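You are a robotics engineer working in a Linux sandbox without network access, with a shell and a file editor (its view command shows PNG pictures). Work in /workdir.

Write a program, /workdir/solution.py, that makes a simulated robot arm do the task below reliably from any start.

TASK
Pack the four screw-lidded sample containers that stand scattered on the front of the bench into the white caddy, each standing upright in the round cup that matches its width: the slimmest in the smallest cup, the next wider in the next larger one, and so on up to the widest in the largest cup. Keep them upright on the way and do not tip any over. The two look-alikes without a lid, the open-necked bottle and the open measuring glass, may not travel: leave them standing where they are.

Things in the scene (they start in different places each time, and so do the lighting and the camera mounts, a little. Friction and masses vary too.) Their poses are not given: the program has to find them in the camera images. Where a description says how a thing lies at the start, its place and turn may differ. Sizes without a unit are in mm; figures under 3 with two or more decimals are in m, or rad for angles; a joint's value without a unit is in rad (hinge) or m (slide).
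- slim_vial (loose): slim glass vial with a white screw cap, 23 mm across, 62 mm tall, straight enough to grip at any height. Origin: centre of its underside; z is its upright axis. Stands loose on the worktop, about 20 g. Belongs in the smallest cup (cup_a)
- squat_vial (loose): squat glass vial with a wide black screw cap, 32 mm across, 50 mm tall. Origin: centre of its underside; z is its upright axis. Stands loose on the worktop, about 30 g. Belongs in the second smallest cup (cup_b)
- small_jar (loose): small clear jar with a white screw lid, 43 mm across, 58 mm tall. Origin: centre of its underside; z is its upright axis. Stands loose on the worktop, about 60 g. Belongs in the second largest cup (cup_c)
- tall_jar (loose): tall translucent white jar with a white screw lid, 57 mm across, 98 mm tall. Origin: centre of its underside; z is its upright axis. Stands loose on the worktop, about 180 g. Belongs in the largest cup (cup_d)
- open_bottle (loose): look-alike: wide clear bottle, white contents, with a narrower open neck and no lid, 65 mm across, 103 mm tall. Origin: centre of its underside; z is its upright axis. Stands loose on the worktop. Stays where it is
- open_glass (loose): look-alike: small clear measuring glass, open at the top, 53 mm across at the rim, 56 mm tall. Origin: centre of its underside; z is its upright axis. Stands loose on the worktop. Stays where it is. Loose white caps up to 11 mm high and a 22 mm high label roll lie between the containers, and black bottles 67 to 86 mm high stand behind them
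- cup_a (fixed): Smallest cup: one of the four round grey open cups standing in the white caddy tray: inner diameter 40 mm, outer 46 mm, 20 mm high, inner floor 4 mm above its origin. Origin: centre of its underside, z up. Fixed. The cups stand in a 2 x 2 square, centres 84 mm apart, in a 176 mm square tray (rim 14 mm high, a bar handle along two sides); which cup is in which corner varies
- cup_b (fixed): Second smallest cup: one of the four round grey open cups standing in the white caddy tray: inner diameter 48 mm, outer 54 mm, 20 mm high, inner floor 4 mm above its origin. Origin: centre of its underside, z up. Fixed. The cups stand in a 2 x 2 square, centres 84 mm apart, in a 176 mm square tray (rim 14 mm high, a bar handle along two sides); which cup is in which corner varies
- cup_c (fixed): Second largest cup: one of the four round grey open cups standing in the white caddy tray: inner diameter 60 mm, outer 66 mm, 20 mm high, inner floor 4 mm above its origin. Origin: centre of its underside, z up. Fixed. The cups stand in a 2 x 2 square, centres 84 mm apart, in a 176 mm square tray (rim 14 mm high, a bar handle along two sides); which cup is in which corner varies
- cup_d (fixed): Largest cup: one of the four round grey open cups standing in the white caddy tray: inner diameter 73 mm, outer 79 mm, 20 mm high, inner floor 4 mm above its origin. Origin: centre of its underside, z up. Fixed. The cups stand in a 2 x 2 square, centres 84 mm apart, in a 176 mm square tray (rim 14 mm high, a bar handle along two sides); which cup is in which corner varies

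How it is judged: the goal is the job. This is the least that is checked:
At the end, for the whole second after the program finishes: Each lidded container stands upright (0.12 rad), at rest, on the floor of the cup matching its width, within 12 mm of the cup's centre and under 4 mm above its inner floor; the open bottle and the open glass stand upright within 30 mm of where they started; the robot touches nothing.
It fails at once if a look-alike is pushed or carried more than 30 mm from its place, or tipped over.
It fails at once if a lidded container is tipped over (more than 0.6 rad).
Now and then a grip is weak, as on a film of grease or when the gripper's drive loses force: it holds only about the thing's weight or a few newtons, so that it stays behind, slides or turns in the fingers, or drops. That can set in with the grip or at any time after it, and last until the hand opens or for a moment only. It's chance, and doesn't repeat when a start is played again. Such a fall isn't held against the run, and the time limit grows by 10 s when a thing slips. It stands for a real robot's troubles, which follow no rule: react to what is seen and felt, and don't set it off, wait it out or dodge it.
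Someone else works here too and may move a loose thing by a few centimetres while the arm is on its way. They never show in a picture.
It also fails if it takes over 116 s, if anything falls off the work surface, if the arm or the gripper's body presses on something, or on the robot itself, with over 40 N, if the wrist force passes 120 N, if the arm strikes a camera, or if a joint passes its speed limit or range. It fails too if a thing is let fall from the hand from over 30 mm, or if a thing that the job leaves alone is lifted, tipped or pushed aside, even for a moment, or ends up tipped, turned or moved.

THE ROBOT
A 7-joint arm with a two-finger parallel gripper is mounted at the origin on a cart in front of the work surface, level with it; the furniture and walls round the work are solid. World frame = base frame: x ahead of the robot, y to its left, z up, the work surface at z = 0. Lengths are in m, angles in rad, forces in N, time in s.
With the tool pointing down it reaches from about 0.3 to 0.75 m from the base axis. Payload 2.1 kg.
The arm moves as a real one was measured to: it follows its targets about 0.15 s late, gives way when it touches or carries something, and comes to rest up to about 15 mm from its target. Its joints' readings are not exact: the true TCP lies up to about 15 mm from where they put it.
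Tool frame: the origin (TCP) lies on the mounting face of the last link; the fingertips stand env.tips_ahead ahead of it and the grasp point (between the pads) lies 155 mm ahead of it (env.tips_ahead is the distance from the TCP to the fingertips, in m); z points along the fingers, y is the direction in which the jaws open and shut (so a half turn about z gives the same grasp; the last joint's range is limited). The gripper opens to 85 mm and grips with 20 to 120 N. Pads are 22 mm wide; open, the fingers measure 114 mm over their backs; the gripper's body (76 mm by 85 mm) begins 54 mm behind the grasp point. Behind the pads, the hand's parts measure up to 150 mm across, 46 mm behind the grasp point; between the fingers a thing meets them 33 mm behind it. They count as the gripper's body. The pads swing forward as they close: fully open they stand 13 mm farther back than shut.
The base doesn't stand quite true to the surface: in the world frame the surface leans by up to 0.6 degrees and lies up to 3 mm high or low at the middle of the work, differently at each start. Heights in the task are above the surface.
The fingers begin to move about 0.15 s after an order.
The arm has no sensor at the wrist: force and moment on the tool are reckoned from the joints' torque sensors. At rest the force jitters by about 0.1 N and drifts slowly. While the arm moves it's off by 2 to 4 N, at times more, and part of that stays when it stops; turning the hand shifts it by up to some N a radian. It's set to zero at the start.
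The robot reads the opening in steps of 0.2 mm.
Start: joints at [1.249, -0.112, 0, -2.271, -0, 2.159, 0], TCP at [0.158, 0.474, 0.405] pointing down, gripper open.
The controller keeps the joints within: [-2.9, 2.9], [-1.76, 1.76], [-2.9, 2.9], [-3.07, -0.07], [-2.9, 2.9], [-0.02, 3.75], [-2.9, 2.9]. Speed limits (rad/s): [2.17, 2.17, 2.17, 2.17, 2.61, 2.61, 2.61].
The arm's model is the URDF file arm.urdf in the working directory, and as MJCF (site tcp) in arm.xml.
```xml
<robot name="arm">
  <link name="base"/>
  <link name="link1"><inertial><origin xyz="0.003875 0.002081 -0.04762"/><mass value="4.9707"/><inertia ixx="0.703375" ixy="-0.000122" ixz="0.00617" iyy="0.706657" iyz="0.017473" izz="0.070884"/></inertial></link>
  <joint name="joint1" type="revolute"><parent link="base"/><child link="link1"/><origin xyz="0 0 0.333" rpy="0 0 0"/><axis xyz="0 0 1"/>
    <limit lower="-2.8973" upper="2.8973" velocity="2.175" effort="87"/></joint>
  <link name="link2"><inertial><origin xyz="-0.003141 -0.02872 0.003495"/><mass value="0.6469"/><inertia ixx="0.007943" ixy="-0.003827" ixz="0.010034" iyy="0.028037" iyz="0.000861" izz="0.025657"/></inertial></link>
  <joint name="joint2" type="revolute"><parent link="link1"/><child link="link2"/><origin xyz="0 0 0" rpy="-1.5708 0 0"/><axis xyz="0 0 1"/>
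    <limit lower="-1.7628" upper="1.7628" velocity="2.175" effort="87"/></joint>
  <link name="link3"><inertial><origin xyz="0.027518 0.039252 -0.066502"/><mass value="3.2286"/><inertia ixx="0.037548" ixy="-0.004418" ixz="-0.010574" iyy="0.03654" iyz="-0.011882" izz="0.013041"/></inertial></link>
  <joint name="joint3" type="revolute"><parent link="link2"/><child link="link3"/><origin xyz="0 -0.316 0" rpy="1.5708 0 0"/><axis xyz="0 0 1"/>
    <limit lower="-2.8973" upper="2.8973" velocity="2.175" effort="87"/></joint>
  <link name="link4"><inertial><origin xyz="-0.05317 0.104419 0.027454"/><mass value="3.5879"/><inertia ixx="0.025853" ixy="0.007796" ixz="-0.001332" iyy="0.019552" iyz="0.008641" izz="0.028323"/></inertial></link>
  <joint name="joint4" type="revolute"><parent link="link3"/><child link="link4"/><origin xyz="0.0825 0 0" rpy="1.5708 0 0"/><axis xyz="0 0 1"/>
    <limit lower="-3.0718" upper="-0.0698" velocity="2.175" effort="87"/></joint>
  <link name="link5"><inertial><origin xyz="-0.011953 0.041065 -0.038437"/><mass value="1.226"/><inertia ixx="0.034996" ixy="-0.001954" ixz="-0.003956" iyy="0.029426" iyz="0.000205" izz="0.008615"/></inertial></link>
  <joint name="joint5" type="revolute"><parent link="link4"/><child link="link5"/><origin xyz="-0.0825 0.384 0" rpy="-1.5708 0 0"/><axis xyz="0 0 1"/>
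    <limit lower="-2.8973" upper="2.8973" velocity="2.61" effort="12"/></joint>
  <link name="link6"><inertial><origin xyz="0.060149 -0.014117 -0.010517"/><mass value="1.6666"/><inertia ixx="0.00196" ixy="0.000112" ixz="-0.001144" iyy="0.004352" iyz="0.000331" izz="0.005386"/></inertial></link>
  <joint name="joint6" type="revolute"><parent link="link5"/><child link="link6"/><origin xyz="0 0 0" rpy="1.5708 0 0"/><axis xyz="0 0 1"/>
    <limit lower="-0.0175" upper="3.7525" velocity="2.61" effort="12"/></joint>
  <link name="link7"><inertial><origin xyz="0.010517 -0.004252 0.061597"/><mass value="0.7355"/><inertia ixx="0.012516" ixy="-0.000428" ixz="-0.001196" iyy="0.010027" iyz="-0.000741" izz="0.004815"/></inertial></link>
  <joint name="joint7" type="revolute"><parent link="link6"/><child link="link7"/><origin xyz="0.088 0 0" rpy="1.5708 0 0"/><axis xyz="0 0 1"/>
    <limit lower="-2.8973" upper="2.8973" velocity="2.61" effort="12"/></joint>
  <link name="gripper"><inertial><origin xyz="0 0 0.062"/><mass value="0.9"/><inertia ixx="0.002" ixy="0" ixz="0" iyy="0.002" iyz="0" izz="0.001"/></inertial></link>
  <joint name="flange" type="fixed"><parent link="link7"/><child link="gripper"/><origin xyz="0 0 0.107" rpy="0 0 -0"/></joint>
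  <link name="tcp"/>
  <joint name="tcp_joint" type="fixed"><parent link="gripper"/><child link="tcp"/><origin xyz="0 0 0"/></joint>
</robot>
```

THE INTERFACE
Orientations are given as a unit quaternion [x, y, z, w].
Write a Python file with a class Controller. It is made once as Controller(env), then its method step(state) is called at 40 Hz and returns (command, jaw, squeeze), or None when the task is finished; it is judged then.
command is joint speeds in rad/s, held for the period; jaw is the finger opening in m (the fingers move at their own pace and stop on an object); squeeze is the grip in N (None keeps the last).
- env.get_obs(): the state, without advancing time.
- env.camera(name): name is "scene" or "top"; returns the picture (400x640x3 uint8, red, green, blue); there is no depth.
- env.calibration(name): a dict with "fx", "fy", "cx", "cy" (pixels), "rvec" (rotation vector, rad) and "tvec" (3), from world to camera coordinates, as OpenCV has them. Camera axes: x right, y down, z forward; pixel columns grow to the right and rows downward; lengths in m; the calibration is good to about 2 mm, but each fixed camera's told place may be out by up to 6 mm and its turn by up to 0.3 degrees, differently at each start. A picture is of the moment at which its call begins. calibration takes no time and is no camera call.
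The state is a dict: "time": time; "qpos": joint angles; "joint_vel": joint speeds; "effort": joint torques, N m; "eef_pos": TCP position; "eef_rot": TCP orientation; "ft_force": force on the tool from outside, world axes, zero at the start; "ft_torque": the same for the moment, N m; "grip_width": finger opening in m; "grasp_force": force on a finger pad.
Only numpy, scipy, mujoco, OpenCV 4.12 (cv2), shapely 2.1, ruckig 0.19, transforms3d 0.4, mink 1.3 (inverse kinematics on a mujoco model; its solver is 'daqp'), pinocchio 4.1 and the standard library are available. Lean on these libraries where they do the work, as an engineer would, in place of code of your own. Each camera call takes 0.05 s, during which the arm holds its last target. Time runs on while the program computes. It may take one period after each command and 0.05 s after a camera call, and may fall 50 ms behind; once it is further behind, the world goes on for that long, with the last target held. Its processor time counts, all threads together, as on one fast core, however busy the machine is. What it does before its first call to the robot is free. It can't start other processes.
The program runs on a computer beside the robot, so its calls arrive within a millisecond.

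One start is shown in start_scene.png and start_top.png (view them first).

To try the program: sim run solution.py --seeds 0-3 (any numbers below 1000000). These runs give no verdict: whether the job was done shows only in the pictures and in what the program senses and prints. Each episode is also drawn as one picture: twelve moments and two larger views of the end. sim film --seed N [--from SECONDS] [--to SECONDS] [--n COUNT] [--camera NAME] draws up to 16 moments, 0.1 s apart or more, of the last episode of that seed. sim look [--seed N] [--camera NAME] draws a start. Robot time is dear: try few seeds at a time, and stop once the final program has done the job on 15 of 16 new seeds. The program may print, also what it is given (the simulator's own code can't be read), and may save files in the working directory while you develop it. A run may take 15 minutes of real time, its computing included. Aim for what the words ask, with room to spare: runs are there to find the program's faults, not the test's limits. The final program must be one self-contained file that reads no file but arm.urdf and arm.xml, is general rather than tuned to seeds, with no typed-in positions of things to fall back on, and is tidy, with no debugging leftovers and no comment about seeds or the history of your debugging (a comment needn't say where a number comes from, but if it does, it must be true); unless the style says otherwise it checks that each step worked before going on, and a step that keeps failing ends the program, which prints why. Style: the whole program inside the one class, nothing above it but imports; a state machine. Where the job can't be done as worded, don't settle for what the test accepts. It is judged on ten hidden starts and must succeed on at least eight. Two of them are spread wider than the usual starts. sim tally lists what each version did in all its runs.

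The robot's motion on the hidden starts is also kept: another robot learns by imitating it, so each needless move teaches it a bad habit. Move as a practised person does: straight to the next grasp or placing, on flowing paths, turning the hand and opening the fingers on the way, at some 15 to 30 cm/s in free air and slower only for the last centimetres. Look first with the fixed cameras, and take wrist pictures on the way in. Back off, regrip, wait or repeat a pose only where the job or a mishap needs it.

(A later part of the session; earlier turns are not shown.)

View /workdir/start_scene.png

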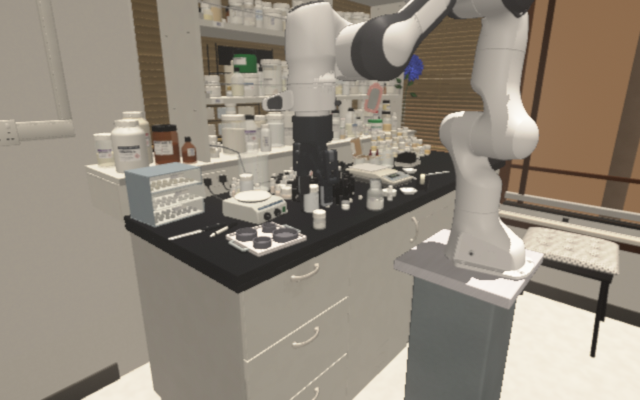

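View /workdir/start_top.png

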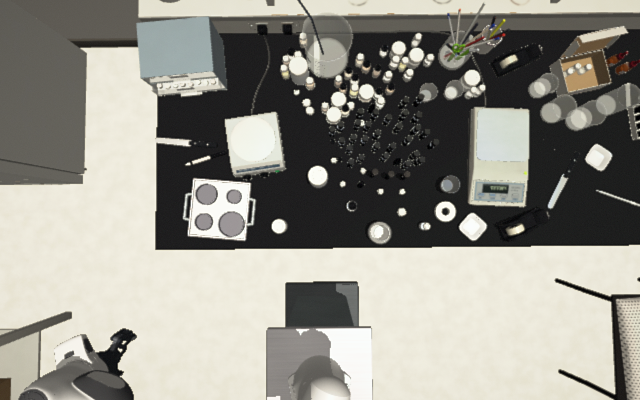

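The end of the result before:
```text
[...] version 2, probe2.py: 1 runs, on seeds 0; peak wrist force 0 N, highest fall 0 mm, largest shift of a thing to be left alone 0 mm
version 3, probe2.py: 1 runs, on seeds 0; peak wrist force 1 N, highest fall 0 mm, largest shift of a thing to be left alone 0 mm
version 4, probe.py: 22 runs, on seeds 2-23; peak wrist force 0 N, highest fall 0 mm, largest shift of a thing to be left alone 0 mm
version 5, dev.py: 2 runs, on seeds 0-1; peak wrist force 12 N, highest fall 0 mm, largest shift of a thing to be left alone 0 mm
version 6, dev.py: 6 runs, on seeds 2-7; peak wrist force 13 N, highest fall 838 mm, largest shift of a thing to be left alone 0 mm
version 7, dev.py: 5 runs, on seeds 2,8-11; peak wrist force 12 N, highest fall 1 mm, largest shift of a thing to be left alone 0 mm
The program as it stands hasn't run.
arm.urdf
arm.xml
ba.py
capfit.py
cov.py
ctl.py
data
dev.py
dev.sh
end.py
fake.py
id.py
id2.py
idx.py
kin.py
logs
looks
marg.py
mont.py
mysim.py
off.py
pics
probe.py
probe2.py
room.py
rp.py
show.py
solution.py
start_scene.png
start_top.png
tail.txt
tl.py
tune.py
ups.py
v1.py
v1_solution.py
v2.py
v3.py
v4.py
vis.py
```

```bash
cd /workdir && sed -n 674,760p solution.py; echo -------; sed -n 975,1033p solution.py; cat off.py rp.py
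```

```text
        if self.hidden("scene", foot + [0, 0, 0.012], kind.radius, self.occluders(picture.q, name)):
            return False
        pixels, normals = self.cylinder(foot, np.array([0, 0, 1.0]), kind.radius, kind.radius, np.linspace(0.006, 0.028, 8))
        return self.register("scene", picture,
                             lambda e: self.lift(self.pixel[name], kind.height, e) - [0, 0, kind.height],
                             pixels, -normals, 0.5)

    # ------------------------------------------------------------------ pictures

    def picture(self, camera):
        q = np.array(self.env.get_obs()["qpos"])
        grey = cv2.cvtColor(self.env.camera(camera), cv2.COLOR_RGB2GRAY).astype(np.float32)
        return SimpleNamespace(grey=grey, q=q)

    @staticmethod
    def sample(image, pixels):
        pixels = np.asarray(pixels, np.float32)
        flat = pixels.reshape(-1, pixels.shape[-2], 2)
        return cv2.remap(image, flat, None, cv2.INTER_LINEAR, borderMode=cv2.BORDER_REPLICATE).reshape(pixels.shape[:-1])

    def match(self, picture, pixels, normals, reach):
        """The shift (pixels) and turn that lay an outline on dark-to-bright edges, or None."""
        if pixels.min() < 0 or np.any(pixels.max(axis=0) > picture.grey.shape[::-1]):
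            return None
        steps = np.arange(-reach, reach + 1)
        shifts = np.stack(np.meshgrid(steps, steps), axis=-1).reshape(-1, 1, 2)
        contrast = self.sample(picture.grey, pixels + shifts + normals) - self.sample(picture.grey, pixels + shifts - normals)
        shift = shifts[np.tanh(contrast / 60).sum(axis=1).argmax(), 0].astype(float)

        offsets = np.arange(-3, 3.01, 0.25)
        profiles = self.sample(picture.grey, (pixels + shift)[:, None] + offsets[:, None] * normals[:, None])
        rise = np.maximum(profiles[:, 4:] - profiles[:, :-4], 0)
        weights = np.maximum(rise - 0.5 * rise.max(axis=1, keepdims=True), 1e-9)
        edges = weights @ offsets[2:-2] / weights.sum(axis=1)
        arms = pixels - pixels.mean(axis=0)
        design = np.c_[normals, arms[:, 0] * normals[:, 1] - arms[:, 1] * normals[:, 0], np.ones(len(edges))]
        seen = rise.max(axis=1) > 12
        trust = seen * 1.0
        for _ in range(6):
            weighted = design.T * trust
            fit = np.linalg.solve(weighted @ design + np.diag([0.01, 0.01, 200, 1]), weighted @ edges)
            misses = edges - design @ fit
            trust = seen / (1 + (misses / 0.5) ** 2) ** 2
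        good = seen & (np.abs(misses) < 0.7)
        if good.mean() < 0.55 or np.linalg.eigvalsh(normals[good].T @ normals[good])[0] < 4:
            return None
        return shift + fit[:2], fit[2]

    def skeleton(self, pose):
        """Spheres (x, y, z, radius) that cover the hand, wrist and forearm at a pose of the grasp point."""
        point, yaw = pose[:3], pose[3]
        out = np.r_[point[:2], 0] / np.linalg.norm(point[:2])
        left, up = np.cross([0, 0, 1], out), np.array([0, 0, 1.0])
        jaws = np.array([np.sin(yaw), -np.cos(yaw), 0])
        handle = np.array([np.cos(yaw - np.pi / 4), np.sin(yaw - np.pi / 4), 0])
        wrist = point + 0.262 * up - 0.088 * out
        spheres = [np.r_[point + z * up, 0.046] for z in np.arange(0.09, 0.33, 0.038)]
        spheres += [np.r_[point + z * up + sign * 0.052 * jaws, 0.022] for z in (0.0, 0.025, 0.05, 0.08) for sign in (-1, 1)]
        spheres += [np.r_[point + 0.06 * up, 0.03], np.r_[point + 0.18 * up + 0.06 * handle, 0.033]]
        spheres += [np.r_[wrist + y * left, 0.052] for y in (0.0, 0.045, 0.085)]
        spheres += [np.r_[wrist + 0.045 * out, 0.05]]
        shoulder = 0.333 * up
        span = np.linalg.norm(wrist - shoulder)
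        along, line = (span ** 2 + 0.327 ** 2 - 0.393 ** 2) / (2 * span), (wrist - shoulder) / span
        elbow = shoulder + along * line + np.sqrt(max(0.327 ** 2 - along ** 2, 0)) * np.cross(line, left)
        spheres += [np.r_[wrist + s * (elbow - wrist) + max(0.09 - 0.13 * s, 0) * left, 0.05 + 0.04 * s]
                    for s in np.linspace(0.1, 1, 9)]
        return np.array(spheres)

    def arm_spheres(self, q):
        point, axes = self.tool(q + self.errors[self.JOINTS], self.GRASP_POINT)
        return self.skeleton(np.r_[point, np.arctan2(axes[1, 0], axes[0, 0])])

    def occluders(self, q, skip):
        """Spheres that cover the arm and all standing things but one."""
        spheres = [self.arm_spheres(q)]
        for name in self.pixel:
            kind, foot = self.KINDS[name], self.position(name)
            if name != skip and name != "label_roll":
                heights = np.arange(kind.height - 0.5 * kind.radius, 0, -kind.radius)
                spheres.append([np.r_[foot + [0, 0, z], kind.radius] for z in heights])
        return np.vstack(spheres)

    def hidden(self, camera, point, radius, spheres):
        """Whether any sphere cuts into a camera's view of a ball round a point."""
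        place = self.cameras[camera].place
        ray = point - place
-------
        spokes = self.spokes(np.linspace(0, 2 * np.pi, 12, endpoint=False))
        lid = cup + [0, 0, kind.height] + kind.face[0] * np.vstack([0.4 * spokes, 0.75 * spokes])
        pixels = self.project("top", lid + np.vstack([0.002 * spokes, 0.006 * spokes])[:, None])
        seen, empty = (self.sample(image.shade, pixels).mean(axis=1) for image in (relief, self.first_relief))
        lid_shade = float(np.mean(kind.shades[1]) > 0.5)
        return bool(np.any(np.abs(seen - lid_shade) < 0.3 * np.abs(empty - lid_shade)))

    def look_from_top(self, thorough=False):
        """Update the calibration and all things in view from a top picture; returns the moved and the missed."""
        picture = self.picture("top")
        self.register_wrist(picture)
        relief, arm = self.relief(picture), self.arm_spheres(picture.q)
        moved, missed = [], []
        for name, kind in self.KINDS.items():
            was = self.position(name) if name in self.pixel else None
            if self.packed.get(name) or (was is None and not (thorough and name in self.JOBS)):
                continue
            middle = (self.cup(name) if was is None else was) + [0, 0, kind.height / 2]
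            in_view = not self.hidden("top", middle, kind.radius + 0.003, arm)
            if was is not None and not in_view:
                continue
            xy = None
            if name in self.packed or was is None:
                if in_view and self.in_cup(relief, name):
                    self.packed[name], self.pixel[name] = True, self.pixel_of(name, self.cup(name)[:2])
                    continue
            else:
                misfit, xy = self.fit(relief, kind, was[:2])
                if misfit > self.TRACKING_MISFIT or np.hypot(*(xy - was[:2])) > 0.003:
                    xy = self.find(relief, name, was[:2])
            if xy is None and thorough and name in self.JOBS:
                xy = self.find(relief, name)
            if xy is None:
                missed.append(name)
                continue
            if was is None or np.hypot(*(xy - was[:2])) > 0.004:
                self.say(f"{name} stands in a new place")
                moved.append(name)
                self.side_view = None
            self.packed.pop(name, None)
            self.pixel[name] = self.pixel_of(name, xy)
        return moved, missed

    def look_from_side(self, name=None):
        """Update the calibration from a scene picture; returns whether a thing has shifted since the last one."""
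        before, picture = self.side_view, self.picture("scene")
        self.side_view = picture
        self.register_hand(picture)
        if name is None or before is None:
            return False
        radius, foot = self.KINDS[name].radius, self.position(name) + [0, 0, 0.008]
        if any(self.hidden("scene", foot, radius + 0.005, self.arm_spheres(view.q)) for view in (before, picture)):
            return False
        scale = self.cameras["scene"].focal[0] / np.linalg.norm(foot - self.cameras["scene"].place)
        centre, reach = tuple(self.project("scene", foot)), 12
        size = np.int32(scale * np.array([2 * radius + 0.016, radius + 0.036]))
        likeness = cv2.matchTemplate(cv2.getRectSubPix(picture.grey, tuple(size + 2 * reach), centre),
                                     cv2.getRectSubPix(before.grey, tuple(size), centre), cv2.TM_CCOEFF_NORMED)
        return likeness.max() > max(likeness[reach, reach] + 0.1, 0.6)
import pickle,sys,time,numpy as np,cv2,glob
from solution import Controller
from mont import mont
np.set_printoptions(precision=2,suppress=True,linewidth=220)
class Env:
    tips_ahead=.1734
    def __init__(s,d): s.d=d
    def get_obs(s): return s.d['obs']
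    def calibration(s,n): return s.d['c'+n]
    def camera(s,n): return s.d[n]
class C(Controller):
    def search(s,rel,name,*a):
        r=Controller.search(s,rel,name,*a); s.__dict__.setdefault('debug',{})[name]=r; return r
    def match(s,pic,px,n,reach):
        r=super().match(pic,px,n,reach); s.ml.append((len(px),reach,r)); return r
def load(seed):
    d=pickle.load(open(f'data/start_{seed}.pkl','rb')); c=C(Env(d)); c.ml=[]; t=time.process_time(); c.top,c.scene=c.picture('top'),c.picture('scene'); c.miss=c.survey(c.top,c.scene); c.t=time.process_time()-t; return c,d
if __name__=='__main__':
  ims=[]
  for seed in range(int(sys.argv[1]),int(sys.argv[2])):
    c,d=load(seed)
    print(seed,c.miss,round(c.t,2),' | '.join(n[:7]+' '+' '.join(f'{r[0]:.2f}' for r in v[:2]) for n,v in c.debug.items()))
    print('      ',*[(n,re,None if r is None else r[0]) for n,re,r in c.ml[3:]])
    im=cv2.resize(d['top'][115:275,160:520,::-1],None,fx=1.8,fy=1.8); T=lambda u:tuple(((u-[160,115]+.5)*1.8).astype(int))
    for u in c.clutter: cv2.circle(im,T(u),0,(0,200,0),-1)
    for n,u in c.pixel.items(): cv2.putText(im,n.replace('open_','')[:5],T(u),0,.5,(0,0,255),1)
    for n,u in c.cup_pixel.items(): cv2.circle(im,T(u),int(c.JOBS[n].cup_radius/.00305*1.8),(255,0,0),1)
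    ims.append(im)
  cv2.imwrite('/tmp/a.png',mont(ims[:12],3)); cv2.imwrite('/tmp/b.png',mont(ims[12:],3))
from off import *
from types import SimpleNamespace as NS
def open_run(seed):
    D=pickle.load(open(f'logs/run_{seed}.pkl','rb')); S=D['shots']
    d=dict(top=S[0]['im'],scene=S[1]['im'],ctop=D['ctop'],cscene=D['cscene'],obs=S[0]['obs']); c=C(Env(d)); c.ml=[]; c.survey(c.picture('top'),c.picture('scene'))
    for s in S: s['pic']=NS(grey=cv2.cvtColor(s['im'],cv2.COLOR_RGB2GRAY).astype(np.float32),q=np.array(s['obs']['qpos']))
    return c,D
```

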